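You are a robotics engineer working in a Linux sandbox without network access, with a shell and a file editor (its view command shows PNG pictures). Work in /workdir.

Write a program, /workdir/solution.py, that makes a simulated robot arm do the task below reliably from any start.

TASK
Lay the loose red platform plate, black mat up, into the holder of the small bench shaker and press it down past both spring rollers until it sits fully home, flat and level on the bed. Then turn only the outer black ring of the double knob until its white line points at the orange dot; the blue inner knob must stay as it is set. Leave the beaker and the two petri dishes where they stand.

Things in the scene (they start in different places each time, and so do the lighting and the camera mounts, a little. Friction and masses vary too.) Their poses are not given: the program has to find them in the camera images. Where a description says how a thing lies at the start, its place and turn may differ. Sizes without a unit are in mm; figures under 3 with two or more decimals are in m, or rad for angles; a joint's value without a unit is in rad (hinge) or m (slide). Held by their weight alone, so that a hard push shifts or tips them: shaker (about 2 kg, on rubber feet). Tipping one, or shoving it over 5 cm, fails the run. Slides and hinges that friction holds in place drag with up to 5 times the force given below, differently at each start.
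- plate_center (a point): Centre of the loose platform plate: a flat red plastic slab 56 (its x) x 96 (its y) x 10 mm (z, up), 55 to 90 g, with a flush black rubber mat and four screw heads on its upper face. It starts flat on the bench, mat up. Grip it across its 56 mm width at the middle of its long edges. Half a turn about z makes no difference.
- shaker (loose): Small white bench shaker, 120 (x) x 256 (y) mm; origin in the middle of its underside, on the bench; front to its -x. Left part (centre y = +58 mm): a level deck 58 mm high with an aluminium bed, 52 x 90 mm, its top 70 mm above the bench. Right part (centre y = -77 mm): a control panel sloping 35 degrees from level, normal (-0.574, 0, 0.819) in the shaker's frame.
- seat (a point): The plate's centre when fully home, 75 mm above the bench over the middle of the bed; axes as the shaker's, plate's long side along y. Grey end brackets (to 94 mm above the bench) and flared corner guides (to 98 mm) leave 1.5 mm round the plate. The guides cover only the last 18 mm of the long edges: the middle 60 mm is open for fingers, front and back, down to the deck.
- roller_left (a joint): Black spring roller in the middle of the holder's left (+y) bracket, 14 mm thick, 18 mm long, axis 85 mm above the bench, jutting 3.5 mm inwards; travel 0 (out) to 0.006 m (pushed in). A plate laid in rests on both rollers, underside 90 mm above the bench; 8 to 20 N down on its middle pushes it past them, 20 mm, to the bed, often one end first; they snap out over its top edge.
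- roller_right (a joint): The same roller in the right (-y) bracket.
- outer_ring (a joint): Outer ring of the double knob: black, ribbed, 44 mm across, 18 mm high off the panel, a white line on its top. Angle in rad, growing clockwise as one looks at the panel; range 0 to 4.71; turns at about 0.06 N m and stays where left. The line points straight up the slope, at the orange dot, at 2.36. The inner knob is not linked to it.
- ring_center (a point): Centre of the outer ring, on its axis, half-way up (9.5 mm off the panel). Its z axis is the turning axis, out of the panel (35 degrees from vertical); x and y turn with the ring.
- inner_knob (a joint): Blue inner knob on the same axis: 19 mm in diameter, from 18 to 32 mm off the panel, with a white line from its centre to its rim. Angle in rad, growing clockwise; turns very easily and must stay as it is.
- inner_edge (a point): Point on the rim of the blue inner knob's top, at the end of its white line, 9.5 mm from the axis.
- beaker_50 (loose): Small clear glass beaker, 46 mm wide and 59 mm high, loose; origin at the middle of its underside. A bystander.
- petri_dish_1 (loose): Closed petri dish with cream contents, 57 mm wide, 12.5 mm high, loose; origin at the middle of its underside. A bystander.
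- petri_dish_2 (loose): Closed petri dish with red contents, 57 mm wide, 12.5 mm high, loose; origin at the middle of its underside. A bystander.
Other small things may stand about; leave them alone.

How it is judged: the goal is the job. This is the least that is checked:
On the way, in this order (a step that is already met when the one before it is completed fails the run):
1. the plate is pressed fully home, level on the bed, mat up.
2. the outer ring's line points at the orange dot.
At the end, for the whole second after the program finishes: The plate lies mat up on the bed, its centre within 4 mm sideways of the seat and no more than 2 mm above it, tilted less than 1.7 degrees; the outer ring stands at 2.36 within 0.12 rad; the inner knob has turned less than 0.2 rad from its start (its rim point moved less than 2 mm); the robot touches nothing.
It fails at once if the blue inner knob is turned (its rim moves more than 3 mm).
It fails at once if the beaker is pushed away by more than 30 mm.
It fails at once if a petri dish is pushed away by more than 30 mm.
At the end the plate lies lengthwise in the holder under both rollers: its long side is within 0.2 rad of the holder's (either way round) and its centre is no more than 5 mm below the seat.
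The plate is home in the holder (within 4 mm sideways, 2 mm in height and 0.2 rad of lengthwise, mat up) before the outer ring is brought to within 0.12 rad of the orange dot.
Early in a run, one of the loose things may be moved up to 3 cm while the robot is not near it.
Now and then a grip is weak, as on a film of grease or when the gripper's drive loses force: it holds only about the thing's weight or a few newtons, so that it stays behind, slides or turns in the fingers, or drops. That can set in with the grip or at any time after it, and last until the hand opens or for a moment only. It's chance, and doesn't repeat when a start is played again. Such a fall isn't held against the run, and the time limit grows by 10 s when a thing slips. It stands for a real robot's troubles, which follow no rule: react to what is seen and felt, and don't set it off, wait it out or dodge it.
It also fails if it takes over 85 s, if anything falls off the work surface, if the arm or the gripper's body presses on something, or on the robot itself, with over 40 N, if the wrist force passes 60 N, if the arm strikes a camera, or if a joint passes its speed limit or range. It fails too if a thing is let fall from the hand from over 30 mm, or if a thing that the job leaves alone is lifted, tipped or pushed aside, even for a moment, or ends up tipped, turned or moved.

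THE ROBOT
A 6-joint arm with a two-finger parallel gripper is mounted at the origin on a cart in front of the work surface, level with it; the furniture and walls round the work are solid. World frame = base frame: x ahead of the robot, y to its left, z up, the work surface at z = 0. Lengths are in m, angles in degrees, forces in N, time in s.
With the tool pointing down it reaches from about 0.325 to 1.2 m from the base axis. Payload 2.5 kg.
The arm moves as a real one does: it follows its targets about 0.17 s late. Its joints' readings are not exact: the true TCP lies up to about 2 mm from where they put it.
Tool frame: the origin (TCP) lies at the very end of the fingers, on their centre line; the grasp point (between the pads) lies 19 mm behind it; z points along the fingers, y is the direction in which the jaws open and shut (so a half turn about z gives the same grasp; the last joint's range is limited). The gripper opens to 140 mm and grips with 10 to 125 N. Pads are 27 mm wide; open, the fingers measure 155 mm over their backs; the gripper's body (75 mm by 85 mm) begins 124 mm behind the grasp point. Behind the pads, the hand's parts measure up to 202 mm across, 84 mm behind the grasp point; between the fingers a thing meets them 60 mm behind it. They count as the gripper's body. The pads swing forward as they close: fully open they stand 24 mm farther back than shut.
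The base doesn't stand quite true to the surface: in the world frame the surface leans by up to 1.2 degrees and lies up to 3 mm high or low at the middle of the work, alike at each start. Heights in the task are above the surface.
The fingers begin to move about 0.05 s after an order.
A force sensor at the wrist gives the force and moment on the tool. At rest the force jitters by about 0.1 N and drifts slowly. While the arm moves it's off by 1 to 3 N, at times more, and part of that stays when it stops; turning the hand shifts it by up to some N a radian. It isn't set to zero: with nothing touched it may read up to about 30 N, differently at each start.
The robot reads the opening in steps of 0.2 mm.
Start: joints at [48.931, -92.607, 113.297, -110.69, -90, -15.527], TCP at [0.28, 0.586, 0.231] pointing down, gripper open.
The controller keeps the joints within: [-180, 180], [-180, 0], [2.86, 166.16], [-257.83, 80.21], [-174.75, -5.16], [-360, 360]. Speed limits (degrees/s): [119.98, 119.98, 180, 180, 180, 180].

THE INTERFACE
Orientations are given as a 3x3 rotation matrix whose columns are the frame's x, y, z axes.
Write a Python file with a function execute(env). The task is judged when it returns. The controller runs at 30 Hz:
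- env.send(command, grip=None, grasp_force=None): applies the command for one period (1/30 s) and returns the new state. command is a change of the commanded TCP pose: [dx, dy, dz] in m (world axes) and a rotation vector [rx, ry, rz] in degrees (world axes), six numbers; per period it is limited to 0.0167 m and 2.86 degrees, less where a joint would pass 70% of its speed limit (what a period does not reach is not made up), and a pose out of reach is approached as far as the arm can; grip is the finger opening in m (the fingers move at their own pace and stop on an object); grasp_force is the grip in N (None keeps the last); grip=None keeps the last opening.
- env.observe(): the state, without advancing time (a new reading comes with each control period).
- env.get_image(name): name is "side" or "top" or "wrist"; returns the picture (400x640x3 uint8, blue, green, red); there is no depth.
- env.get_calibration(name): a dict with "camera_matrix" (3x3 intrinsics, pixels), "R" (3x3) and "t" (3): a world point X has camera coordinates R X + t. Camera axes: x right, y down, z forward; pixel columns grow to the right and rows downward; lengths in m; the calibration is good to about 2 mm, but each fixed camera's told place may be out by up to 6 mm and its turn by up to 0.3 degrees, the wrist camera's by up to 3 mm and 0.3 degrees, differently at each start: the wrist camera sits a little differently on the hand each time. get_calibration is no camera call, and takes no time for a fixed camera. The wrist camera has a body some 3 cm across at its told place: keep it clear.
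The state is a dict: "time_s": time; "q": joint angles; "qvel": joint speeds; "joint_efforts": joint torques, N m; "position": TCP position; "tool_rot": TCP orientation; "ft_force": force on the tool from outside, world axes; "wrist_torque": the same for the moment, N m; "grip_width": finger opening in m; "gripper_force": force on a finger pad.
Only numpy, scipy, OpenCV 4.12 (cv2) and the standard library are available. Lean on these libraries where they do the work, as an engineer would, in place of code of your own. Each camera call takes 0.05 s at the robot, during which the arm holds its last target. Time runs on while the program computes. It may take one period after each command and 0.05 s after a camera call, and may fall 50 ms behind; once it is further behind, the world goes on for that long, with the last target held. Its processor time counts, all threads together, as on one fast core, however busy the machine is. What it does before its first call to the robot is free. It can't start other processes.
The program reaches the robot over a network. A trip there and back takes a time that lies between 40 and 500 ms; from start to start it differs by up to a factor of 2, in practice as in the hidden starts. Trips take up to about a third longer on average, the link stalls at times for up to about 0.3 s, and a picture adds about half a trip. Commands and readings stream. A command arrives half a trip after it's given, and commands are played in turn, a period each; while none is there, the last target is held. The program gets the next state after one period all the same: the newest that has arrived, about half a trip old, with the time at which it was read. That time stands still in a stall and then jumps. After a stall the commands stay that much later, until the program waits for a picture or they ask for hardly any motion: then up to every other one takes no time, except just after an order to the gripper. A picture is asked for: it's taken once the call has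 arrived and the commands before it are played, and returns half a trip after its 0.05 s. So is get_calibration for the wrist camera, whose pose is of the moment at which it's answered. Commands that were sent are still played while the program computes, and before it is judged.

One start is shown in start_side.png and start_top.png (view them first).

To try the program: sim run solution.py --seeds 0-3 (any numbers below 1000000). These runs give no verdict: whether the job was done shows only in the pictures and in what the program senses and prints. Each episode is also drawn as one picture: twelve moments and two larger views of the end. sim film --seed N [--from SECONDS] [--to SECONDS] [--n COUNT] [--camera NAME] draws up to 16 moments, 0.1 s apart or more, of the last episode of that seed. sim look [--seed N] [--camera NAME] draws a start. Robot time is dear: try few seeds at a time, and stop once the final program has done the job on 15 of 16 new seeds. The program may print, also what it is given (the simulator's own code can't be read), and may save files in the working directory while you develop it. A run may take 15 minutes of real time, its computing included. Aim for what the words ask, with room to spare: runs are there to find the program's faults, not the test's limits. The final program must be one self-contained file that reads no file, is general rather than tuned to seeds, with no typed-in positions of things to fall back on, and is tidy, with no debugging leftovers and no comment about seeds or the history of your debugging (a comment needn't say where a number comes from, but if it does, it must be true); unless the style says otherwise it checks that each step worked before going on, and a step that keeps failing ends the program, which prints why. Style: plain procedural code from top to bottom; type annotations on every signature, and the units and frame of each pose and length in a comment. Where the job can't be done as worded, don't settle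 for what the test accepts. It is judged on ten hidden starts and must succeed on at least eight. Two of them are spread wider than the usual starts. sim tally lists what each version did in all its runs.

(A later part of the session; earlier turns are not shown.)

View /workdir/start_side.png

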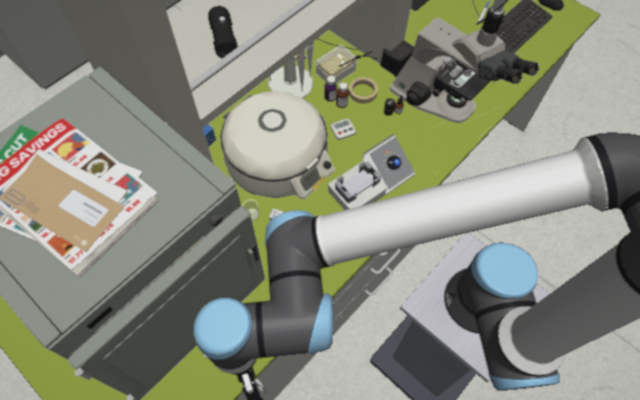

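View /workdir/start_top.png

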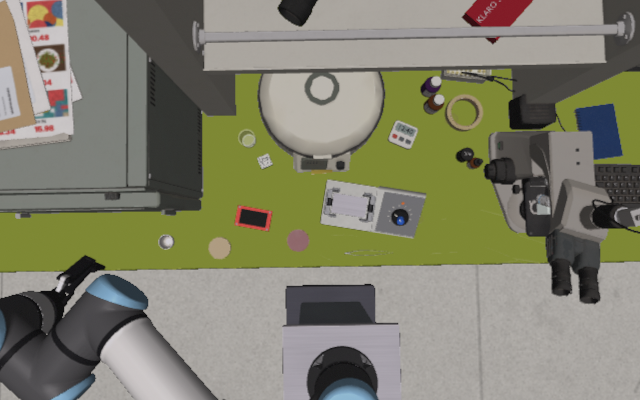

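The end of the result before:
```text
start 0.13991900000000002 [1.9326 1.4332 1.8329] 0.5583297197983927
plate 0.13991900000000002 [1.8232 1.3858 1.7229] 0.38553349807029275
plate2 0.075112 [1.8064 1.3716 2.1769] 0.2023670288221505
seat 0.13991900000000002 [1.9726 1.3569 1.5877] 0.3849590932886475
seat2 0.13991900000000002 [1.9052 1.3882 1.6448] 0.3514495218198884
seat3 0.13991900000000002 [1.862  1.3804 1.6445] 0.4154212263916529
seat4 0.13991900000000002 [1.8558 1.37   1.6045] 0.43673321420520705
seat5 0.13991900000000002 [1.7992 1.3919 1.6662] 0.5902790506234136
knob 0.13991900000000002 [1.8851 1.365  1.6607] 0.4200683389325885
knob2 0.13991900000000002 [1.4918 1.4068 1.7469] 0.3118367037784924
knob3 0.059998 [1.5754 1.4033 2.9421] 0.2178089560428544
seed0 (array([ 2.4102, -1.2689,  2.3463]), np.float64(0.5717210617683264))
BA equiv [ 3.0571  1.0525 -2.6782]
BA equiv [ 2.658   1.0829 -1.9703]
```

```bash
cd /workdir; cat > solution.py <<'E'
"""Seat the platform plate in the shaker's holder, then turn the outer ring to the dot.

Lengths are in m, angles in degrees, forces in N and times in s. A pose is a 4x4
matrix that maps an object's frame into the frame its comment names. The frames:
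  world   the robot's base: x ahead, y left, z up, the bench near z = 0
  tool    origin at the end of the shut fingers, z along them, y across the jaws;
          the wrist camera is on the +x side
  plate   origin in the middle of the mat's face, x along the long side, z out of the mat
  shaker  origin in the middle of the underside, front to -x, holder to +y
  dial    origin on the panel under the knob, x towards the orange dot, z out of the panel
"""
from dataclasses import dataclass
from itertools import product
from typing import Any, NamedTuple, Optional

import cv2
import numpy as np
from numpy.typing import ArrayLike
from scipy.ndimage import distance_transform_edt, gaussian_filter1d
from scipy.optimize import least_squares
from scipy.spatial.transform import Rotation

Array = np.ndarray
Pose = np.ndarray


class Failure(Exception):
    """A step that cannot be completed; the message says why."""


class Spot(NamedTuple):
    """The look of a small landmark that stands out from its surroundings."""
    colour: tuple[float, float, float]  # weights of blue, green and red
    radius: float  # m, of a circle that lies just outside it
    contrast: float  # grey levels, the least that counts as seen


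class View(NamedTuple):
    image: Array  # blue, green, red, as floats
    lens: Array  # 3x3 intrinsics, pixels
    camera: Pose  # world frame


class Bench(NamedTuple):
    """Grids over the world's x (rows) and y (columns), in cells of MAP_CELL."""
    surface: Array  # true where the bench is
    distance: Array  # m to the nearest obstacle, one grid for each layer of height


@dataclass
class Robot:
    env: Any
    state: dict  # the newest reading
    pose: Pose  # commanded TCP, world frame
    lens: Array  # wrist camera's intrinsics, pixels
    mount: Pose  # wrist camera, tool frame


def frame(position: ArrayLike = (0, 0, 0), axes: str = "z", angles: ArrayLike = 0.0) -> Pose:
    """Pose at a position (m), turned by Euler angles (degrees) in scipy's notation."""
    pose = np.eye(4)
    pose[:3, :3] = Rotation.from_euler(axes, angles, degrees=True).as_matrix()
    pose[:3, 3] = position
    return pose


# The robot.
RATE = 30  # Hz
TRAVEL_SPEED = 0.35  # m/s, at the peak of a move
TURN_SPEED = 75.0  # degrees/s, at the peak of a move
PAD_HALF_WIDTH = 0.0135  # m, along tool x
MIN_REACH = 0.35  # m from the base axis, tool pointing down
FLIP = frame(axes="x", angles=180)  # tool in the frame of a face that it points at
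NEUTRAL = frame(angles=-45) @ FLIP  # world frame; the hand keeps within half a turn of this

# The plate and the shaker.
PLATE_LENGTH, PLATE_WIDTH, PLATE_THICKNESS = 0.096, 0.056, 0.010  # m
CORNER_SIGNS = np.array([[1, 1, 0], [-1, 1, 0], [-1, -1, 0], [1, -1, 0]])
PLATE_CORNERS = CORNER_SIGNS * [PLATE_LENGTH / 2, PLATE_WIDTH / 2, 0]  # m, plate frame
SHAKER_HALF_SIZE = np.array([0.060, 0.128])  # m, along shaker x and y
HOME = frame((0, 0.058, 0.080), angles=-90)  # seated plate, shaker frame
ROLLER_RISE = 0.020  # m above HOME at which the plate rests on the rollers
DIAL = frame((-0.0052, -0.0782, 0.0624), "y", -35)  # shaker frame
RING_DIAMETER, RING_HEIGHT, KNOB_HEIGHT = 0.044, 0.018, 0.032  # m; heights along dial z

# Landmarks, as (look, pose in the frame of the thing that carries them).
PLATE_SCREW = Spot((1, 0, 0), 0.0042, 15)
HOLDER_SCREW = Spot((1, 0, 0), 0.0046, 7)
TICK = Spot((0.3, 0.4, 0.3), 0.0052, 10)
ORANGE_DOT = Spot((0, -1, 1), 0.007, 12)
BLUE_KNOB = Spot((1, 0, -1), 0.018, 12)
DOT = DIAL @ frame((0.0383, 0, 0))  # shaker frame
KNOB_TOP = DIAL @ frame((0, 0, KNOB_HEIGHT))  # shaker frame
PLATE_MARKS = [(PLATE_SCREW, frame(sign * [0.042, 0.0235, 0])) for sign in CORNER_SIGNS]
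SHAKER_MARKS = (
    [(HOLDER_SCREW, frame(sign * [0.0262, 0.056, 0] + [0, 0.058, 0.094])) for sign in CORNER_SIGNS]
    + [(ORANGE_DOT, DOT)]
    + [(TICK, DIAL @ frame(angles=turn) @ frame((0.031, 0, 0))) for turn in range(-135, 136, 30)])

# The obstacle map.
MAP_ORIGIN = np.array([0.0, -0.8])  # m, world x and y of the first cell
MAP_SHAPE = (400, 640)  # cells
MAP_CELL = 0.0025  # m
LAYER_TOPS = (0.068, 0.115)  # m, world z that clears the small things, and the shaker
GRASP_CLEARANCE = 0.007  # m between the hand and obstacles at a grasp
TRAVEL_CLEARANCE = 0.025  # m between the hand and obstacles on the way

# Handling.
FINGER_PLAY = 0.007  # m between each pad and a thing before the fingers close
TIP_GAP = 0.002  # m from the plate's underside up to the fingertips that hold it
PLATE_GRIP, RING_GRIP = 50.0, 30.0  # N
BUMP_FORCE, PRESS_FORCE = 8.0, 28.0  # N
RING_STANDOFF = 0.052  # m along dial z from which the ring is looked at
RING_DEPTH = 0.005  # m along dial z at which the fingertips hold the ring
RING_TOLERANCE = 2.5  # degrees
ATTEMPTS = 4


# ---------------------------------------------------------------- geometry

def transform(pose: Pose, points: ArrayLike) -> Array:
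    """Points (m) of a pose's own frame, in the frame the pose is given in."""
    return np.asarray(points) @ pose[:3, :3].T + pose[:3, 3]


def relative(reference: Pose, pose: Pose) -> Pose:
    """A pose in the frame of a reference; both are given in one common frame."""
    return np.linalg.inv(reference) @ pose


def raised(pose: Pose, height: float) -> Pose:
    """A world pose lifted straight up by a height (m)."""
    return frame((0, 0, height)) @ pose


def tilt(pose: Pose) -> float:
    """Degrees between a pose's z axis and that of the frame it is given in."""
    return float(np.degrees(np.arccos(np.clip(pose[2, 2], -1, 1))))


def difference(first: Pose, second: Pose) -> tuple[float, float]:
    """Distance (m) and turn (degrees) between two poses given in one frame."""
    change = relative(first, second)
    turn = Rotation.from_matrix(change[:3, :3]).magnitude()
    return float(np.linalg.norm(change[:3, 3])), float(np.degrees(turn))


def facing_like(plate: Pose, reference: Pose) -> Pose:
    """Of a plate's two equal poses, the one whose x agrees with a reference in the same frame."""
    return plate if plate[:3, 0] @ reference[:3, 0] >= 0 else plate @ frame(angles=180)


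def hand_angles(pose: Pose) -> Array:
    """Lean about x and y, then spin (degrees), from NEUTRAL to a TCP pose (world frame)."""
    return Rotation.from_matrix(pose[:3, :3] @ NEUTRAL[:3, :3].T).as_euler("XYZ", degrees=True)


def line(start: Pose, goal: Pose, shares: Array) -> Array:
    """TCP poses (world frame) at shares of a straight move that never winds up the wrist."""
    shares = shares[:, None]
    angles = hand_angles(start) * (1 - shares) + hand_angles(goal) * shares
    poses = np.tile(NEUTRAL, (len(shares), 1, 1))
    poses[:, :3, :3] = Rotation.from_euler("XYZ", angles, degrees=True).as_matrix() @ NEUTRAL[:3, :3]
    poses[:, :3, 3] = start[:3, 3] * (1 - shares) + goal[:3, 3] * shares
    return poses


def setback(opening: float) -> float:
    """How far (m, along tool -z) the fingertips stand behind the TCP at an opening (m)."""
    link, shut_sine = 0.1, -0.049  # m, and the sine of the link's angle when shut
    sine = shut_sine + opening / (2 * link)
    return link * float(np.sqrt(1 - shut_sine ** 2) - np.sqrt(1 - sine ** 2))


def fold_margin(poses: Array) -> float:
    """Least room (m) left before the arm folds too tightly, over TCP poses (world frame)."""
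    shoulder_height, side_offset, wrist_link, hand_length = 0.1807, 0.1742, 0.1199, 0.3597  # m
    least_radius, least_span = 0.205, 0.180  # m, wrist to base axis and shoulder to forearm's end
    along = poses[:, :3, 2]
    wrist = poses[:, :3, 3] - hand_length * along
    radius = np.hypot(wrist[:, 0], wrist[:, 1])
    pan = np.arctan2(wrist[:, 1], wrist[:, 0]) - np.arcsin(np.minimum(side_offset / radius, 1))
    side = np.column_stack([-np.sin(pan), np.cos(pan), np.zeros_like(pan)])
    link = np.cross(side, along)
    link /= np.linalg.norm(link, axis=1, keepdims=True)
    span = np.linalg.norm(wrist - side_offset * side + wrist_link * link - [0, 0, shoulder_height], axis=1)
    return float(min(radius.min() - least_radius, span.min() - least_span))


# ---------------------------------------------------------------- motion

def read_pose(state: dict) -> Pose:
    """The TCP (world frame) of a reading."""
    pose = frame(state["position"])
    pose[:3, :3] = state["tool_rot"]
    return pose


def step(robot: Robot, pose: Pose) -> None:
    """Command a TCP pose (world frame) for one period."""
    turn = Rotation.from_matrix(pose[:3, :3] @ robot.pose[:3, :3].T).as_rotvec(degrees=True)
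    robot.state = robot.env.send(np.concatenate([pose[:3, 3] - robot.pose[:3, 3], turn]))
    robot.pose = pose


def eased(duration: float) -> Array:
    """Share of a move done after each period, starting and ending gently, over a duration (s)."""
    count = max(int(np.ceil(duration * RATE)), 6)
    time = np.arange(1, count + 1) / count
    return time * time * (3 - 2 * time)


def move(robot: Robot, goal: Pose, pace: float = 1.0) -> None:
    """Move straight to a TCP pose (world frame) at a share of the full speed."""
    distance = np.linalg.norm(goal[:3, 3] - robot.pose[:3, 3])
    turn = np.linalg.norm(hand_angles(goal) - hand_angles(robot.pose))
    duration = 1.5 * np.hypot(distance / TRAVEL_SPEED, turn / TURN_SPEED) / pace + 0.15
    for pose in line(robot.pose, goal, eased(duration)):
        step(robot, pose)


def hold(robot: Robot, duration: float) -> Array:
    """Stand still for a duration (s); returns the mean wrist force (N, world axes)."""
    forces = []
    for _ in range(round(duration * RATE)):
        step(robot, robot.pose)
        forces.append(robot.state["ft_force"])
    return np.mean(forces, axis=0)


def settle(robot: Robot) -> bool:
    """Wait for the readings to reach the commanded pose; false if they do not."""
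    for _ in range(round(1.5 * RATE)):
        distance, turn = difference(robot.pose, read_pose(robot.state))
        if distance < 0.0003 and turn < 0.06:
            return True
        step(robot, robot.pose)
    return False


def feel_towards(robot: Robot, goal: Pose, speed: float, limit: float, unloaded: Array) -> bool:
    """Creep to a TCP pose (world frame) at a speed (m/s); true if something stopped it.

    It stops when the wrist force differs by a limit (N) from the unloaded reading
    (N, world axes), and then holds the place at which that force was read.
    """
    count = int(difference(robot.pose, goal)[0] / speed * RATE) + 1
    late = round(0.4 * RATE)  # periods by which the readings trail the commands
    for pose in line(robot.pose, goal, np.minimum(np.arange(1, count + late) / count, 1)):
        step(robot, pose)
        if np.linalg.norm(robot.state["ft_force"] - unloaded) > limit:
            move(robot, read_pose(robot.state))
            return True
    return False


def order_fingers(robot: Robot, opening: float, force: float = RING_GRIP) -> None:
    """Start the fingers towards an opening (m) with a force (N)."""
    robot.state = robot.env.send(np.zeros(6), grip=opening, grasp_force=force)


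def set_fingers(robot: Robot, opening: float, force: float = RING_GRIP) -> float:
    """Drive the fingers to an opening (m) or onto a thing; returns the opening (m) reached."""
    order_fingers(robot, opening, force)
    closing = opening < robot.state["grip_width"]
    pressing = 0  # periods for which the pads have borne on something
    for _ in range(2 * RATE):
        pressing = pressing + 1 if closing and robot.state["gripper_force"] > 0.5 * force else 0
        if abs(robot.state["grip_width"] - opening) < 0.001 or pressing > 5:
            break
        step(robot, robot.pose)
    return robot.state["grip_width"]


# ---------------------------------------------------------------- cameras

def camera_pose(calibration: dict) -> Pose:
    """The camera (world frame) of a calibration."""
    pose = frame(calibration["t"])
    pose[:3, :3] = calibration["R"]
    return np.linalg.inv(pose)


def project(view: View, points: Array) -> Array:
    """Pixels of points (m, world frame)."""
    rays = transform(np.linalg.inv(view.camera), points) @ view.lens.T
    return rays[..., :2] / rays[..., 2:]


def unproject(view: View, pixels: ArrayLike, height: float) -> Array:
    """Points (m, world frame) seen at pixels, on the level plane at a world z (m)."""
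    rays = np.insert(np.asarray(pixels, float), 2, 1, axis=-1) @ np.linalg.inv(view.lens).T
    rays = rays @ view.camera[:3, :3].T
    return view.camera[:3, 3] + rays * (height - view.camera[2, 3]) / rays[..., 2:]


def sample(view: View, points: Array) -> Array:
    """Colours at a 2-D grid of points (m, world frame)."""
    pixels = project(view, points).astype(np.float32)
    return cv2.remap(view.image, pixels, None, cv2.INTER_CUBIC, borderMode=cv2.BORDER_REPLICATE)


def look_from_top(robot: Robot) -> View:
    calibration = robot.env.get_calibration("top")
    image = robot.env.get_image("top").astype(np.float32)
    return View(image, np.asarray(calibration["camera_matrix"]), camera_pose(calibration))


def look(robot: Robot) -> View:
    """A wrist picture, taken once the arm has come to rest in free space."""
    if not settle(robot):
        robot.pose = read_pose(robot.state)
    image = robot.env.get_image("wrist").astype(np.float32)
    return View(image, robot.lens, robot.pose @ robot.mount)


def calibrate_mount(robot: Robot) -> None:
    """Correct the wrist camera's place on the hand from the outline of the fingertips."""
    view = look(robot)._replace(camera=robot.mount)  # its "world" is the tool frame
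    half, tip = robot.state["grip_width"] / 2, -setback(robot.state["grip_width"])  # m
    # Points on the fingertips' inner and near edges, and the way out of the finger (m, tool frame).
    edges = [((x, side * half, tip), (0, -side, 0))
             for side in (-1, 1) for x in np.linspace(-0.009, 0.009, 7)]
    edges += [((PAD_HALF_WIDTH, side * (half + y), tip), (1, 0, 0))
              for side in (-1, 1) for y in (0.003, 0.004, 0.005)]
    points, outward = np.array(edges).transpose(1, 0, 2)
    shift = np.zeros(3)  # m, tool frame
    for reach in (0.006, 0.002, 0.002):  # m
        offsets = np.arange(-reach, reach, 0.00005)
        scans = points[:, None] - shift + offsets[:, None] * outward[:, None]
        slopes = gaussian_filter1d(sample(view, scans).mean(axis=2), 7, axis=1, order=1)
        seen = project(view, scans[np.arange(len(points)), slopes.argmax(axis=1)])
        normals = project(view, scans[:, -1]) - project(view, scans[:, 0])
        normals /= np.linalg.norm(normals, axis=1, keepdims=True)
        fit = least_squares(lambda trial: np.sum((project(view, points - trial) - seen) * normals, axis=1),
                            shift, loss="soft_l1", f_scale=0.3, x_scale=0.001)
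        shift = fit.x
    if np.median(np.abs(fit.fun)) > 0.5 or np.linalg.norm(shift) > 0.008:
        raise Failure("the fingertips are not where the wrist camera should see them")
    robot.mount = frame(shift) @ robot.mount


# ---------------------------------------------------------------- perception

def find_spot(view: View, spot: Spot, place: Pose, reach: float) -> Optional[Array]:
    """A landmark's centre (m, world frame) in the xy plane of a world pose, within a reach (m)."""
    rim = 10  # cells in the spot's radius
    cell = spot.radius / rim  # m
    span = np.arange(-int(reach / cell) - rim, int(reach / cell) + rim + 1) * cell
    grid = transform(place, np.stack([*np.meshgrid(span, span), np.zeros((len(span),) * 2)], axis=-1))
    level = cv2.GaussianBlur(sample(view, grid) @ np.float32(spot.colour), (0, 0), 1.2)
    blank = np.zeros((2 * rim + 1,) * 2, np.uint8)
    surround = cv2.dilate(level, cv2.circle(blank.copy(), (rim, rim), rim, 1))
    _, contrast, _, (column, row) = cv2.minMaxLoc((level - surround)[rim:-rim, rim:-rim])
    if contrast < spot.contrast:
        return None
    window = np.s_[row:row + 2 * rim + 1, column:column + 2 * rim + 1]
    weights = np.maximum(level[window] - surround[row + rim, column + rim] - 0.2 * contrast, 0)
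    weights *= cv2.circle(blank, (rim, rim), rim - 1, 1, cv2.FILLED)
    return np.tensordot(weights, grid[window], 2) / weights.sum()


def fit_pose(view: View, guess: Pose, points: Array, pixels: Array,
             tilt_spread: float) -> tuple[Pose, Array]:
    """World pose that brings a thing's points (m, its own frame) onto pixels, and each one's miss.

    The tilt is expected within about tilt_spread (degrees) of the guess (world frame).
    """
    pixel_noise = 0.15

    def residuals(change: Array) -> Array:
        misses = project(view, transform(guess @ frame(change[:3], "xyz", change[3:]), points)) - pixels
        return np.concatenate([misses.ravel() / pixel_noise, change[3:5] / tilt_spread])

    fit = least_squares(residuals, np.zeros(6), loss="soft_l1", f_scale=2, x_scale=[0.001] * 3 + [1] * 3,
                        max_nfev=25)
    misses = np.linalg.norm(fit.fun[:-2].reshape(-1, 2), axis=1) * pixel_noise
    return guess @ frame(fit.x[:3], "xyz", fit.x[3:]), misses


def fit_marks(view: View, guess: Pose, marks: list[tuple[Spot, Pose]], needed: int,
              tilt_spread: float) -> Optional[Pose]:
    """Refine a thing's world pose from its landmarks; None unless the needed number agree."""
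    pose = guess
    for reach in (0.007, 0.003):  # m
        found = [(place[:3, 3], find_spot(view, spot, pose @ place, reach)) for spot, place in marks]
        found = [pair for pair in found if pair[1] is not None]
        if len(found) < needed:
            return None
        points, seen = np.array(found).transpose(1, 0, 2)
        pose, misses = fit_pose(view, guess, points, project(view, seen), tilt_spread)
    return pose if np.sum(misses < 1.0) >= needed else None


def red_outlines(view: View) -> list[Array]:
    """Convex outlines (pixels) of the red frames round a dark middle, the largest first."""
    blue, green, red = cv2.split(view.image)
    mask = (red - np.maximum(blue, green) > 0.25 * red + 5).astype(np.uint8)
    contours, _ = cv2.findContours(mask, cv2.RETR_EXTERNAL, cv2.CHAIN_APPROX_SIMPLE)
    outlines = []
    for hull in sorted(map(cv2.convexHull, contours), key=cv2.contourArea, reverse=True):
        if cv2.contourArea(hull) < 300:
            break
        inside = cv2.fillConvexPoly(np.zeros_like(mask), hull, 1) > 0
        if np.mean(red[inside] < 0.6 * np.median(red[inside & (mask > 0)])) > 0.2:
            outlines.append(hull)
    return outlines


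def rough_plate(view: View) -> Optional[Pose]:
    """The plate (world frame) from its outline, taking it to lie on the bench."""
    for outline in red_outlines(view):
        points = unproject(view, outline[:, 0], PLATE_THICKNESS)
        centre, size, angle = cv2.minAreaRect(np.float32(points[:, :2]))
        if np.allclose(sorted(size), (PLATE_WIDTH, PLATE_LENGTH), atol=0.012):
            return frame((*centre, PLATE_THICKNESS), angles=angle + (90 if size[0] < size[1] else 0))
    return None


def find_plate(view: View) -> Optional[Pose]:
    """The plate (world frame), mat up at any height, from its outline and screws in a wrist view."""
    for outline in red_outlines(view):
        if len(outline) < 4:
            continue
        corners = cv2.approxPolyN(outline.astype(np.float32), 4).reshape(-1, 2)
        points = unproject(view, corners, 0.0)
        sides = points - np.roll(points, -1, axis=0)
        if np.cross(sides[0], sides[1])[2] < 0:
            points, corners = points[::-1], corners[::-1]
        if np.linalg.norm(points[0] - points[1]) < np.linalg.norm(points[1] - points[2]):
            points, corners = np.roll(points, 1, axis=0), np.roll(corners, 1, axis=0)
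        length = points[0] - points[1]
        guess = frame(points.mean(axis=0), angles=np.degrees(np.arctan2(length[1], length[0])))
        guess, _ = fit_pose(view, guess, PLATE_CORNERS, corners, 1.0)
        plate = fit_marks(view, guess, PLATE_MARKS, 4, 10.0)
        if plate is not None:
            return plate
    return None


def rough_shaker(view: View, near: Array, reach: float) -> Optional[Pose]:
    """The shaker (world frame) from its knob and dot, the knob within a reach (m) of a world point."""
    knob = find_spot(view, BLUE_KNOB, frame((*near[:2], KNOB_TOP[2, 3])), reach)
    if knob is None:
        return None
    spacing = DOT[0, 3] - KNOB_TOP[0, 3]  # m, along shaker x
    dot = find_spot(view, ORANGE_DOT, frame((*knob[:2], DOT[2, 3])), spacing + 0.01)
    if dot is None or abs(np.linalg.norm(dot - knob) - spacing) > 0.012:
        return None
    heading = np.degrees(np.arctan2(dot[1] - knob[1], dot[0] - knob[0]))
    return frame(dot, angles=heading) @ frame(-DOT[:3, 3])


def find_shaker(view: View, last: Pose) -> Pose:
    """The shaker (world frame) in a wrist view, given where it was last seen (world frame)."""
    shaker = fit_marks(view, last, SHAKER_MARKS, 8, 0.5)
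    if shaker is None:
        guess = rough_shaker(view, (last @ KNOB_TOP)[:3, 3], 0.06)
        shaker = None if guess is None else fit_marks(view, guess, SHAKER_MARKS, 6, 0.5)
    if shaker is None:
        raise Failure("the wrist camera cannot make out the shaker")
    return shaker


def ring_angle(view: View, dial: Pose) -> float:
    """Degrees about dial z from the orange dot to the ring's white line; dial in the world frame."""
    angles = np.arange(-150.0, 150.0, 0.5)
    turn, radius = np.meshgrid(np.radians(angles), np.linspace(0.0145, 0.0195, 6))  # rad, m
    grid = np.stack([radius * np.cos(turn), radius * np.sin(turn), np.full_like(turn, RING_HEIGHT)], -1)
    level = sample(view, transform(dial, grid)).min(axis=2)
    level -= np.median(level)
    peak = level.min(axis=0).argmax()
    if level[:, peak].min() < 15:
        raise Failure("the ring's white line is not to be seen")
    profile = level.mean(axis=0)
    weights = np.maximum(profile - profile[peak] / 2, 0) * (np.abs(angles - angles[peak]) < 15)
    return float(np.average(angles, weights=weights))


# ---------------------------------------------------------------- obstacles

def map_points() -> Array:
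    """The centre (m, world frame) of each map cell, on the bench."""
    cells = np.moveaxis(np.indices(MAP_SHAPE), 0, -1)
    return np.insert(MAP_ORIGIN + cells * MAP_CELL, 2, 0, axis=-1)


def map_bench(view: View, plate: Pose, shaker: Pose) -> Bench:
    """Map what stands on the green bench, from the top view; plate and shaker in the world frame.

    Small things count as high as the beaker, and big ones as higher than the hand.
    """
    points = map_points()
    colours = sample(view, points)
    blue, green, red = cv2.split(colours)
    bare = (green - blue > 0.35 * green) & (green > 0.95 * red)
    usual = cv2.medianBlur(np.uint8(np.where(bare, green, np.median(green[bare])).clip(0, 255)), 41)
    bare &= np.abs(green - usual) < 0.12 * usual
    bare = cv2.morphologyEx(np.uint8(bare), cv2.MORPH_OPEN, np.ones((5, 5)))
    surface = cv2.fillConvexPoly(np.zeros_like(bare), cv2.convexHull(cv2.findNonZero(bare)), 1) > 0

    def covered_by(pose: Pose, half_size: Array) -> Array:  # world frame; m along its x and y
        return np.all(np.abs(transform(np.linalg.inv(pose), points)[..., :2]) < half_size, axis=-1)

    things = surface & (bare == 0) & ~covered_by(plate, PLATE_CORNERS[0, :2] + 0.007)
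    things = cv2.morphologyEx(np.uint8(things), cv2.MORPH_OPEN, np.ones((5, 5))) > 0
    on_shaker = things & covered_by(shaker, SHAKER_HALF_SIZE + 0.025)
    cores = cv2.morphologyEx(np.uint8(things & ~on_shaker), cv2.MORPH_OPEN, np.ones((9, 9)))
    _, labels, stats, _ = cv2.connectedComponentsWithStats(cores)
    big = (labels > 0) & (stats[labels, cv2.CC_STAT_AREA] * MAP_CELL ** 2 > 0.012)  # m^2
    distance = [distance_transform_edt(~layer) for layer in (things, big | on_shaker, big)]
    return Bench(surface, (np.array(distance) - 0.5) * MAP_CELL)


def hand_spheres(opening: float) -> Array:
    """Spheres (x, y, z, radius; m, tool frame) that cover the hand at an opening (m)."""
    half, tip = opening / 2, -setback(opening)
    spheres = [(0.082, -0.012, -0.224, 0.025)]  # camera
    spheres += [(0, 0, z, 0.048) for z in (-0.16, -0.2)]  # gripper's body
    spheres += [(0, 0, z, 0.06) for z in (-0.27, -0.34, -0.41)]  # wrist
    for x, side in product((-0.01, 0, 0.01), (-1, 1)):
        spheres += [(x, side * (half + 0.004), tip - z, 0.004) for z in (0.004, 0.03, 0.055)]  # finger
        spheres += [(x, side * (half + 0.021), tip - z, 0.011) for z in (0.087, 0.115, 0.145)]  # linkage
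    return np.array(spheres)


def clearance(bench: Bench, poses: Array, opening: float) -> Array:
    """Sideways room (m) round the hand at each TCP pose (world frame), at an opening (m)."""
    spheres = hand_spheres(opening)
    centres = spheres[:, :3] @ poses[:, :3, :3].transpose(0, 2, 1) + poses[:, None, :3, 3]
    cells = np.clip(np.rint((centres[..., :2] - MAP_ORIGIN) / MAP_CELL), 0, np.array(MAP_SHAPE) - 1)
    rows, columns = np.moveaxis(cells.astype(int), -1, 0)
    layers = np.searchsorted(LAYER_TOPS, centres[..., 2] - spheres[:, 3])
    return (bench.distance[layers, rows, columns] - spheres[:, 3]).min(axis=1)


def travel(robot: Robot, bench: Bench, goal: Pose, opening: float) -> None:
    """Go to a TCP pose (world frame) with an opening (m), by a detour if the straight way is tight."""
    start, shares = robot.pose, np.linspace(0, 1, 25)
    needed = min(TRAVEL_CLEARANCE, clearance(bench, np.array([start, goal]), opening).min() - 0.003)
    if clearance(bench, line(start, goal, shares), opening).min() >= needed:
        move(robot, goal)
        return
    points = map_points()[::16, ::16].reshape(-1, 3)
    points = points[np.linalg.norm(points, axis=1) > MIN_REACH]
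    points[:, 2] = max(start[2, 3], goal[2, 3])
    lengths = sum(np.linalg.norm(points - end[:3, 3], axis=1) for end in (start, goal))
    for point, via in product(points[np.argsort(lengths)[:120]], line(start, goal, np.array([0.5, 1, 0]))):
        via[:3, 3] = point
        poses = np.concatenate([line(start, via, shares), line(via, goal, shares)])
        if clearance(bench, poses, opening).min() >= needed:
            move(robot, via)
            move(robot, goal)
            return
    raise Failure("there is no clear way for the hand")


# ---------------------------------------------------------------- the plate

def grasp_pose(turn: float, lean: float, width: float) -> Pose:
    """TCP (plate frame) that holds a width (m), turned about plate z and leant about the jaws' axis."""
    dip = PAD_HALF_WIDTH * abs(np.sin(np.radians(lean)))  # m, of the pads' lower corners
    tips = frame((0, 0, TIP_GAP + dip - PLATE_THICKNESS), "ZY", (turn, lean))
    return tips @ FLIP @ frame((0, 0, setback(width)))


def plan_grasp(robot: Robot, bench: Bench, places: list[Pose]) -> tuple[Pose, float, bool]:
    """Choose a grasp that is clear at each of the plate's possible places (world frame).

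    Returns the TCP (plate frame), the width held (m) and whether the grasp suits the
    holder. Any other grasp serves only to fetch the plate out of a tight spot.
    """
    options = []
    for turn, lean in product((0, 180, 90, -90), (0, 8, -8, 16, -16, 24, -24)):
        width = PLATE_LENGTH if turn % 180 else PLATE_WIDTH
        grasp = grasp_pose(turn, lean, width)
        spin = hand_angles(places[0] @ grasp)[2]
        if abs(spin) > 170:
            continue
        poses = np.array([raised(place @ grasp, height) for place in places for height in (0, 0.05)])
        room = clearance(bench, poses, width + 2 * FINGER_PLAY).min()
        if width == PLATE_WIDTH and lean == 0 and room >= GRASP_CLEARANCE:
            effort = abs(spin - hand_angles(robot.pose)[2]) + abs(spin)
            options.append(((True, -effort), grasp, width))
        elif room > 0 and fold_margin(poses) > 0:
            options.append(((False, min(room, 0.02) - 0.0002 * abs(lean)), grasp, width))
    if not options:
        raise Failure("there is no room for the fingers round the plate")
    (suits_holder, _), grasp, width = max(options, key=lambda option: option[0])
    return grasp, width, suits_holder


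def inspect_plate(robot: Robot, bench: Bench, rough: Pose) -> Pose:
    """Look closely at the plate from a roomy side; its rough and returned poses are in the world frame."""
    opening = PLATE_WIDTH + 2 * FINGER_PLAY  # m
    order_fingers(robot, opening)
    spin = hand_angles(rough @ plan_grasp(robot, bench, [rough])[0])[2]
    spins = sorted(np.arange(-165, 166, 5), key=lambda other: abs(other - spin))
    poses = np.array([frame(rough[:3, 3], angles=other) @ NEUTRAL @ frame((-back, 0, -0.115))
                      for other in spins for back in (0.06, 0.10)])
    usable = ((clearance(bench, poses, opening) > TRAVEL_CLEARANCE)
              & (np.hypot(poses[:, 0, 3], poses[:, 1, 3]) > MIN_REACH))
    for pose in poses[usable][:12:5]:
        travel(robot, bench, pose, max(opening, robot.state["grip_width"]))
        plate = find_plate(look(robot))
        if plate is not None:
            return facing_like(plate, rough)
    raise Failure("the plate is not to be seen lying mat up")


def levelled(plate: Pose) -> Pose:
    """A plate's world pose, without a tilt that is small enough to be noise."""
    if tilt(plate) > 4:
        return plate
    return frame(plate[:3, 3], angles=np.degrees(np.arctan2(plate[1, 0], plate[0, 0])))


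def plate_in_hand(robot: Robot, view: View) -> Optional[Pose]:
    """The held plate (tool frame), or None if it is not between the fingers."""
    plate = find_plate(view) if robot.state["grip_width"] > PLATE_WIDTH - 0.01 else None
    if plate is None or difference(robot.pose, plate)[0] > 0.035:
        return None
    return relative(robot.pose, facing_like(plate, robot.pose))


def pick_up(robot: Robot, bench: Bench, plate: Pose, grasp: Pose, width: float) -> bool:
    """Lift the plate (world frame) by a grasp (plate frame) across a width (m); false if that fails."""
    opening = width + 2 * FINGER_PLAY  # m
    order_fingers(robot, opening)
    travel(robot, bench, raised(plate @ grasp, 0.07), opening)
    move(robot, raised(plate @ grasp, 0.03))
    closer = find_plate(look(robot))
    if closer is not None:
        closer = levelled(facing_like(closer, plate))
        if difference(plate, closer)[0] > 0.008:
            return False
        plate = closer
    unloaded = hold(robot, 0.1)
    move(robot, raised(plate @ grasp, 0.016))
    if feel_towards(robot, plate @ grasp, 0.02, BUMP_FORCE, unloaded):
        if robot.pose[2, 3] > (plate @ grasp)[2, 3] + 0.004:
            return False
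        move(robot, raised(robot.pose, 0.002))
    if abs(set_fingers(robot, 0.0, PLATE_GRIP) - width) > 0.004:
        return False
    move(robot, raised(robot.pose, 0.025), 0.5)
    return plate_in_hand(robot, look(robot)) is not None and not left_behind(robot, width)


def left_behind(robot: Robot, width: float) -> bool:
    """Whether the fingers have closed past the width (m) that they were holding."""
    return robot.state["grip_width"] < width - 0.004


def rise_to(robot: Robot, height: float) -> None:
    """Go straight up to a world z (m), unless the TCP is above it."""
    if robot.pose[2, 3] < height:
        move(robot, raised(robot.pose, height - robot.pose[2, 3]))


def set_down_clear(robot: Robot, bench: Bench, shaker: Pose, width: float) -> None:
    """Lay the plate, held across a width (m), on the nearest roomy patch of the bench.

    The shaker (world frame) is given so that the patch lies on the way to it.
    """
    points = map_points()
    room = np.minimum.reduce([bench.distance[0] - 0.07, bench.distance[1] - 0.10, bench.distance[2] - 0.11,
                              distance_transform_edt(bench.surface) * MAP_CELL - 0.08])  # m
    way = np.linalg.norm(points - robot.pose[:3, 3], axis=-1) + np.linalg.norm(points - shaker[:3, 3], axis=-1)
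    spot = points.reshape(-1, 3)[np.argmax(np.minimum(room, 0.01) - 0.02 * way)]  # m, world frame
    rise_to(robot, LAYER_TOPS[0] + 0.015)
    above = robot.pose.copy()
    above[:2, 3] = spot[:2]
    travel(robot, bench, above, width)
    held = plate_in_hand(robot, look(robot))
    if held is None:
        return
    unloaded = hold(robot, 0.1)
    lowest = transform(robot.pose @ held, PLATE_CORNERS - [0, 0, PLATE_THICKNESS])[:, 2].min()  # m, world z
    move(robot, raised(robot.pose, 0.012 - lowest))
    feel_towards(robot, raised(robot.pose, -0.014), 0.01, BUMP_FORCE / 2, unloaded)


def lay_in_holder(robot: Robot, bench: Bench, shaker: Pose) -> Pose:
    """Carry the held plate over the holder and lower it onto the rollers.

    Takes and returns the shaker's world pose. The fingers stay as they are.
    """
    held = facing_like(np.linalg.inv(grasp_pose(0, 0, PLATE_WIDTH)), np.eye(4))  # plate, tool frame

    def tool_at(rise: float) -> Pose:  # world frame, with the plate a rise (m) above home
        return shaker @ raised(HOME, rise) @ np.linalg.inv(held)

    rise_to(robot, LAYER_TOPS[1] + 0.005)
    travel(robot, bench, tool_at(0.06), PLATE_WIDTH)
    for attempt in range(ATTEMPTS):
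        view = look(robot)
        shaker = find_shaker(view, shaker)
        held = plate_in_hand(robot, view)
        if held is None:
            return shaker
        if tilt(FLIP @ held) > 15:
            set_down_clear(robot, bench, shaker, PLATE_WIDTH)
            return shaker
        distance, turn = difference(robot.pose, tool_at(0.036))
        print('  servo', distance, turn, held[:3, 3] * 1000, tilt(FLIP @ held))
        if attempt > 0 and distance < 0.002 and turn < 2:
            break
        move(robot, tool_at(0.036))
    unloaded = hold(robot, 0.1)
    move(robot, tool_at(0.030))
    feel_towards(robot, tool_at(ROLLER_RISE - 0.001), 0.01, BUMP_FORCE / 2, unloaded)
    return shaker


def let_go(robot: Robot) -> None:
    """Open the fingers a little and withdraw upwards."""
    set_fingers(robot, max(robot.state["grip_width"], PLATE_WIDTH) + 2 * FINGER_PLAY)
    move(robot, raised(robot.pose, 0.02))
    rise_to(robot, 0.15)


def in_holder(plate: Pose, shaker: Pose) -> bool:
    """Whether the plate lies between the holder's brackets and guides; both in the world frame."""
    offset = relative(shaker @ HOME, facing_like(plate, shaker @ HOME))
    return bool(np.abs(offset[:2, 3]).max() < 0.004 and -0.005 < offset[2, 3] < ROLLER_RISE + 0.005
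                and abs(offset[1, 0]) < 0.07 and abs(offset[2, 1]) < 0.07)


def search_plate(robot: Robot, bench: Bench, park: Pose) -> Pose:
    """Find the plate (world frame) again: from where the hand is, then from further off.

    park is a TCP pose (world frame) at which the arm leaves the top camera's view free.
    """
    plate = find_plate(look(robot))
    if plate is None:
        order_fingers(robot, 0.14)
        rise_to(robot, 0.25)
        plate = find_plate(look(robot))
    if plate is None:
        travel(robot, bench, park, 0.14)
        plate = rough_plate(look_from_top(robot))
    if plate is None:
        raise Failure("the plate is lost, or does not lie mat up")
    return plate


def load_plate(robot: Robot, bench: Bench, rough: Pose, shaker: Pose) -> Pose:
    """Bring the plate from its rough place into the holder; returns the shaker (all world frame)."""
    park = robot.pose
    plate = inspect_plate(robot, bench, rough)
    # A small shift from the top view may be that camera's error, which the map shares.
    places = [plate, rough] if difference(plate, rough)[0] < 0.015 else [plate]
    for _ in range(ATTEMPTS + 1):
        plate = levelled(plate)
        if plate[2, 3] > LAYER_TOPS[0] - 0.02:
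            bench = bench._replace(distance=bench.distance[[2, 2, 2]])  # it lies on the shaker
        grasp, width, suits_holder = plan_grasp(robot, bench, [plate] + places[1:])
        print('  plate', robot.state['time_s'], plate[:3, 3] * 1000, rough[:3, 3] * 1000, width, suits_holder)
        if not pick_up(robot, bench, plate, grasp, width):
            print("The plate did not come up with the hand.")
        elif suits_holder:
            shaker = lay_in_holder(robot, bench, shaker)
        else:
            set_down_clear(robot, bench, shaker, width)
        let_go(robot)
        plate = search_plate(robot, bench, park)
        places = [plate]
        if in_holder(plate, shaker):
            return shaker
        if difference(robot.pose, plate)[0] > 0.2:
            plate = inspect_plate(robot, bench, plate)
    raise Failure("the plate could not be laid into the holder")


def press_home(robot: Robot, shaker: Pose) -> Pose:
    """Press the plate past the rollers with shut fingers; takes and returns the shaker (world frame)."""
    for attempt in range(ATTEMPTS + 1):
        view = look(robot)
        shaker = find_shaker(view, shaker)
        home = shaker @ HOME  # world frame
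        plate = find_plate(view)
        if plate is None or not in_holder(plate, shaker):
            raise Failure("the plate has left the holder")
        offset = relative(home, facing_like(plate, home))
        ends = transform(offset, [[-PLATE_LENGTH / 2, 0, 0], [PLATE_LENGTH / 2, 0, 0]])[:, 2]  # m above home
        print('  press', robot.state['time_s'], offset[:3, 3] * 1000, ends * 1000, tilt(offset))
        if attempt > 0 and ends.max() < 0.002:
            return shaker
        if attempt == ATTEMPTS:
            break
        along = 0.025 * np.sign(ends[1] - ends[0]) if np.ptp(ends) > 0.003 and attempt > 0 else 0.0  # m
        pressed = home @ frame((along, 0, 0)) @ FLIP  # TCP, world frame
        set_fingers(robot, 0.0)
        move(robot, raised(pressed, ends.max() + 0.005))
        settle(robot)
        unloaded = hold(robot, 0.1)
        if not feel_towards(robot, raised(pressed, 0.002), 0.012, PRESS_FORCE, unloaded):
            feel_towards(robot, raised(pressed, -0.003), 0.003, PRESS_FORCE, unloaded)
        hold(robot, 0.2)
        move(robot, raised(pressed, 0.035))
        order_fingers(robot, 0.09)
        move(robot, raised(home @ FLIP, 0.06))
        set_fingers(robot, 0.09)
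    raise Failure("the plate does not go fully home")


# ---------------------------------------------------------------- the ring

def ring_hand(dial: Pose, turn: float, lean: float, height: float) -> Pose:
    """TCP (world frame) on the axis of a dial (world frame), the fingertips a height (m) off the panel.

    The hand is turned about dial z and leant about the jaws' axis, both in degrees.
    """
    grip = RING_HEIGHT / 2 - RING_DEPTH  # m behind the fingertips, the point that stays on the axis
    return (dial @ frame((0, 0, height + grip), "ZY", (turn, lean)) @ FLIP
            @ frame((0, 0, grip + setback(RING_DIAMETER))))


def plan_turn(dial: Pose, angle: float) -> tuple[float, float]:
    """First turn and lean (degrees) of the hand that keep the arm unfolded while it undoes an angle.

    The dial is in the world frame. The hand leans off the ring's axis only as far as it must.
    """
    for lean, middle in product((0, 4, 8, 12, 16), (0, -20, -40)):
        start = middle + angle / 2
        poses = [ring_hand(dial, turn, lean, height)
                 for turn in np.linspace(start, start - angle, 5) for height in (RING_DEPTH, RING_STANDOFF)]
        if fold_margin(np.array(poses)) > 0:
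            return start, lean
    raise Failure("the ring is too near the robot's base to be turned")


def turn_ring(robot: Robot, shaker: Pose) -> None:
    """Turn the outer ring to the orange dot; the shaker is in the world frame."""
    view = look(robot)
    angle = ring_angle(view, shaker @ DIAL)
    for attempt in range(ATTEMPTS):
        start, lean = plan_turn(shaker @ DIAL, angle)
        if attempt == 0:
            move(robot, ring_hand(shaker @ DIAL, start, lean, RING_STANDOFF), 0.9)
        else:
            move(robot, ring_hand(shaker @ DIAL, start, lean, RING_STANDOFF))
        view = look(robot)
        shaker = find_shaker(view, shaker)
        dial = shaker @ DIAL  # world frame
        angle = ring_angle(view, dial)
        print('  ring', robot.state['time_s'], dial[:3, 3] * 1000, angle, start, lean, robot.state['q'])
        order_fingers(robot, RING_DIAMETER + 2 * FINGER_PLAY)
        move(robot, ring_hand(dial, start, lean, RING_HEIGHT + 0.008), 0.5)
        set_fingers(robot, RING_DIAMETER + 2 * FINGER_PLAY)
        settle(robot)
        unloaded = hold(robot, 0.1)
        bumped = feel_towards(robot, ring_hand(dial, start, lean, RING_DEPTH), 0.025, BUMP_FORCE, unloaded)
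        end = start
        if not bumped and abs(set_fingers(robot, RING_DIAMETER - 0.01, RING_GRIP) - RING_DIAMETER) < 0.004:
            end = start - angle
            for share in eased(1.5 * abs(angle) / 50 + 0.3):
                step(robot, ring_hand(dial, start - share * angle, lean, RING_DEPTH))
            hold(robot, 0.4)
        set_fingers(robot, RING_DIAMETER + 2 * FINGER_PLAY)
        order_fingers(robot, 0.09)
        move(robot, ring_hand(dial, end, lean, RING_STANDOFF), 0.5)
        view = look(robot)
        shaker = find_shaker(view, shaker)
        angle = ring_angle(view, shaker @ DIAL)
        print('  after', robot.state['time_s'], relative(dial, shaker @ DIAL)[:3, 3] * 1000, angle)
        if abs(angle) < RING_TOLERANCE:
            return
    raise Failure(f"the ring's line stays {angle:.0f} degrees off the dot")


# ---------------------------------------------------------------- the job

def execute(env: Any) -> None:
    state = env.observe()
    calibration = env.get_calibration("wrist")
    pose = read_pose(state)  # TCP, world frame
    robot = Robot(env, state, pose, np.asarray(calibration["camera_matrix"]),
                  relative(pose, camera_pose(calibration)))
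    try:
        calibrate_mount(robot)
        view = look_from_top(robot)
        plate = rough_plate(view)  # world frame
        shaker = rough_shaker(view, unproject(view, view.lens[:2, 2], 0.0), 0.6)  # world frame
        if plate is None or shaker is None:
            raise Failure("the top camera does not show both the plate and the shaker")
        bench = map_bench(view, plate, shaker)
        shaker = load_plate(robot, bench, plate, shaker)
        shaker = press_home(robot, shaker)
        turn_ring(robot, shaker)
        print("Done: the plate is home and the ring points at the dot.")
    except Failure as reason:
        print(f"Stopped: {reason}.")
E
cat > off.py <<'E'
import pickle,time,sys
from solution import *
np.set_printoptions(precision=2,suppress=True,linewidth=170)
C=pickle.load(open('d/cals.pkl','rb'));s0=pickle.load(open('d/p0.pkl','rb'))['s']
T=[];n=0
for s in range(100):
    v=View(cv2.imread(f'tops/{s}.png').astype('f'),C[s]['camera_matrix'],camera_pose(C[s]))
    t=time.process_time()
    p=rough_plate(v);sh=rough_shaker(v,unproject(v,v.lens[:2,2],0.),.6)
    if p is None or sh is None: print(s,'FAIL',p is None,sh is None);continue
    b=map_bench(v,p,sh);t=time.process_time()-t
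    r=Robot(None,s0,read_pose(s0),None,None)
    try: g,w,ok=plan_grasp(r,b,[p]);room=clearance(b,np.array([p@g]),w+.014)[0]*1e3
    except Failure as e: print(s,e);ok=False;room=w=0;g=FLIP
    try: pt=plan_turn(sh@DIAL,100)
    except Failure as e: pt=(0,99)
    if not ok or pt[1]>4 or room<10: print(s,'%.2f'%t,ok,w,round(tilt(g@FLIP)),'room %.0f'%room,pt,(sh@DIAL)[:2,3]*1e3,np.degrees(np.arctan2(sh[1,0],sh[0,0])).round())
    im=sample(v,map_points()).clip(0,255).astype('u1')
    for k,c in enumerate(((255,0,0),(0,255,255),(0,0,255))):
        m=b.distance[k]<0;im[m]=(im[m]*.5+np.array(c)*.5)
    im=im[110:290,200:540][::-1,::-1].copy();cv2.putText(im,str(s),(5,20),0,.6,(255,255,255),2);T.append(im)
for k in range(2): cv2.imwrite(f'm{k}.png',np.vstack([np.hstack(T[i:i+5]) for i in range(45*k,45*k+45,5)]))
sh,_=pickle.load(open('d/p1.pkl','rb'));W={t:(im,cal,st) for t,c,im,cal,st in sh if c=='wrist'}
class E:
    def get_image(s,n):return W['start'][0]
im,cal,st=W['start'];r=Robot(E(),st,read_pose(st),cal['camera_matrix'],relative(read_pose(st),camera_pose(cal)));m0=r.mount.copy();calibrate_mount(r);print((r.mount-m0)[:3,3]*1e3)
last=frame((.464,-.073,0),angles=7)
for t,(im,cal,st) in W.items():
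    v=View(im.astype('f'),r.lens,read_pose(st)@r.mount);t0=time.process_time();p=find_plate(v);t1=time.process_time()
    try: s=find_shaker(v,last);a=ring_angle(v,s@DIAL)
    except Failure as e: s=None;a=e
    f=lambda p:None if p is None else (p[:3,3]*1e3,Rotation.from_matrix(p[:3,:3]).as_euler('xyz',degrees=True))
    print(t,f(p),f(s),a,'%.2f %.2f'%(t1-t0,time.process_time()-t1),fold_margin(np.array([read_pose(st)])))
E
python3 off.py
```

View /workdir/m0.png

```text
0 0.14 False 0.096 16 room 13 (50.0, 0) [ 450.45 -246.9 ] -11.0
4 0.13 True 0.056 0 room 9 (50.0, 0) [ 461.17 -214.13] -10.0
7 0.11 False 0.096 8 room 14 (50.0, 4) [ 455.89 -160.88] -6.0
16 0.11 False 0.056 8 room 9 (50.0, 0) [ 458.75 -226.01] -4.0
19 0.12 True 0.056 0 room 9 (30.0, 4) [ 446.81 -157.27] -9.0
30 0.12 False 0.096 8 room 21 (50.0, 0) [ 456.02 -227.06] 1.0
31 0.13 False 0.056 16 room 19 (50.0, 0) [ 470.   -279.09] -1.0
37 0.13 False 0.096 8 room 32 (50.0, 0) [ 472.12 -194.4 ] 2.0
44 0.14 False 0.056 16 room 23 (50.0, 0) [ 465.43 -251.24] 8.0
46 0.11 False 0.096 0 room 27 (50.0, 0) [ 472.28 -275.89] 1.0
48 0.12 False 0.096 8 room 34 (50.0, 0) [ 464.25 -203.93] 2.0
52 0.13 False 0.056 8 room 24 (50.0, 0) [ 450.44 -205.17] -12.0
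59 0.13 True 0.056 0 room 8 (50.0, 0) [ 460.05 -171.84] -3.0
60 0.14 False 0.056 24 room 17 (50.0, 0) [ 470.75 -282.74] 8.0
63 0.13 False 0.056 8 room 30 (50.0, 0) [ 462.92 -147.42] -1.0
75 0.12 True 0.056 0 room 8 (50.0, 0) [ 457.99 -265.79] 2.0
92 0.12 False 0.056 24 room 20 (50.0, 0) [ 458.83 -277.12] -5.0
94 0.13 False 0.056 24 room 37 (30.0, 4) [ 442.07 -175.34] -9.0
96 0.14 True 0.056 0 room 8 (50.0, 0) [ 466.49 -184.63] -1.0
97 0.13 True 0.056 0 room 7 (50.0, 0) [ 479.99 -227.09] 8.0
[1.9  1.46 1.84]
start None None the wrist camera cannot make out the shaker 0.00 0.01 0.44499913233990873
plate (array([519.36, 236.06,   9.29]), array([ -0.23,   0.89, -48.46])) None the wrist camera cannot make out the shaker 0.02 0.01 0.3226885188843069
plate2 (array([519.27, 235.94,   9.15]), array([ -0.13,   0.6 , -48.46])) None the wrist camera cannot make out the shaker 0.02 0.01 0.2844916132546818
seat None (array([464.69, -78.38,  -4.03]), array([0.23, 0.39, 9.47])) 49.14571482145391 0.02 0.02 0.2438582833814716
seat2 None (array([464.49, -77.83,  -3.03]), array([0.48, 0.38, 9.45])) 49.03560036996712 0.00 0.02 0.23562681684652087
seat3 None (array([464.23, -77.46,  -3.  ]), array([0.48, 0.39, 9.44])) 49.04235675906881 0.00 0.02 0.24701138263092726
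seat4 (array([518.15, 236.39,  10.77]), array([  0.03,   0.8 , -48.47])) (array([463.52, -76.96,  -3.56]), array([0.69, 0.16, 9.51])) 49.47890556527314 0.02 0.02 0.24276910282025632
seat5 None (array([464.25, -75.55,  -3.4 ]), array([0.79, 0.01, 9.45])) 49.32329770922922 0.00 0.02 0.24276396897414193
knob None (array([462.44, -75.72,  -2.98]), array([0.93, 0.39, 9.45])) 49.60299471436953 0.01 0.02 0.2796289520439009
knob2 None (array([465.14, -76.78,  -1.91]), array([0.5 , 0.32, 9.51])) 49.2555361703926 0.01 0.02 0.07819332464849188
knob3 None (array([466.24, -78.03,  -1.57]), array([0.1 , 0.53, 9.27])) 48.86710059651284 0.00 0.02 0.07820014557669647
closed None (array([466.3 , -78.06,  -1.57]), array([0.08, 0.5 , 9.27])) 48.92105395861362 0.00 0.02 0.0782098985865417
```

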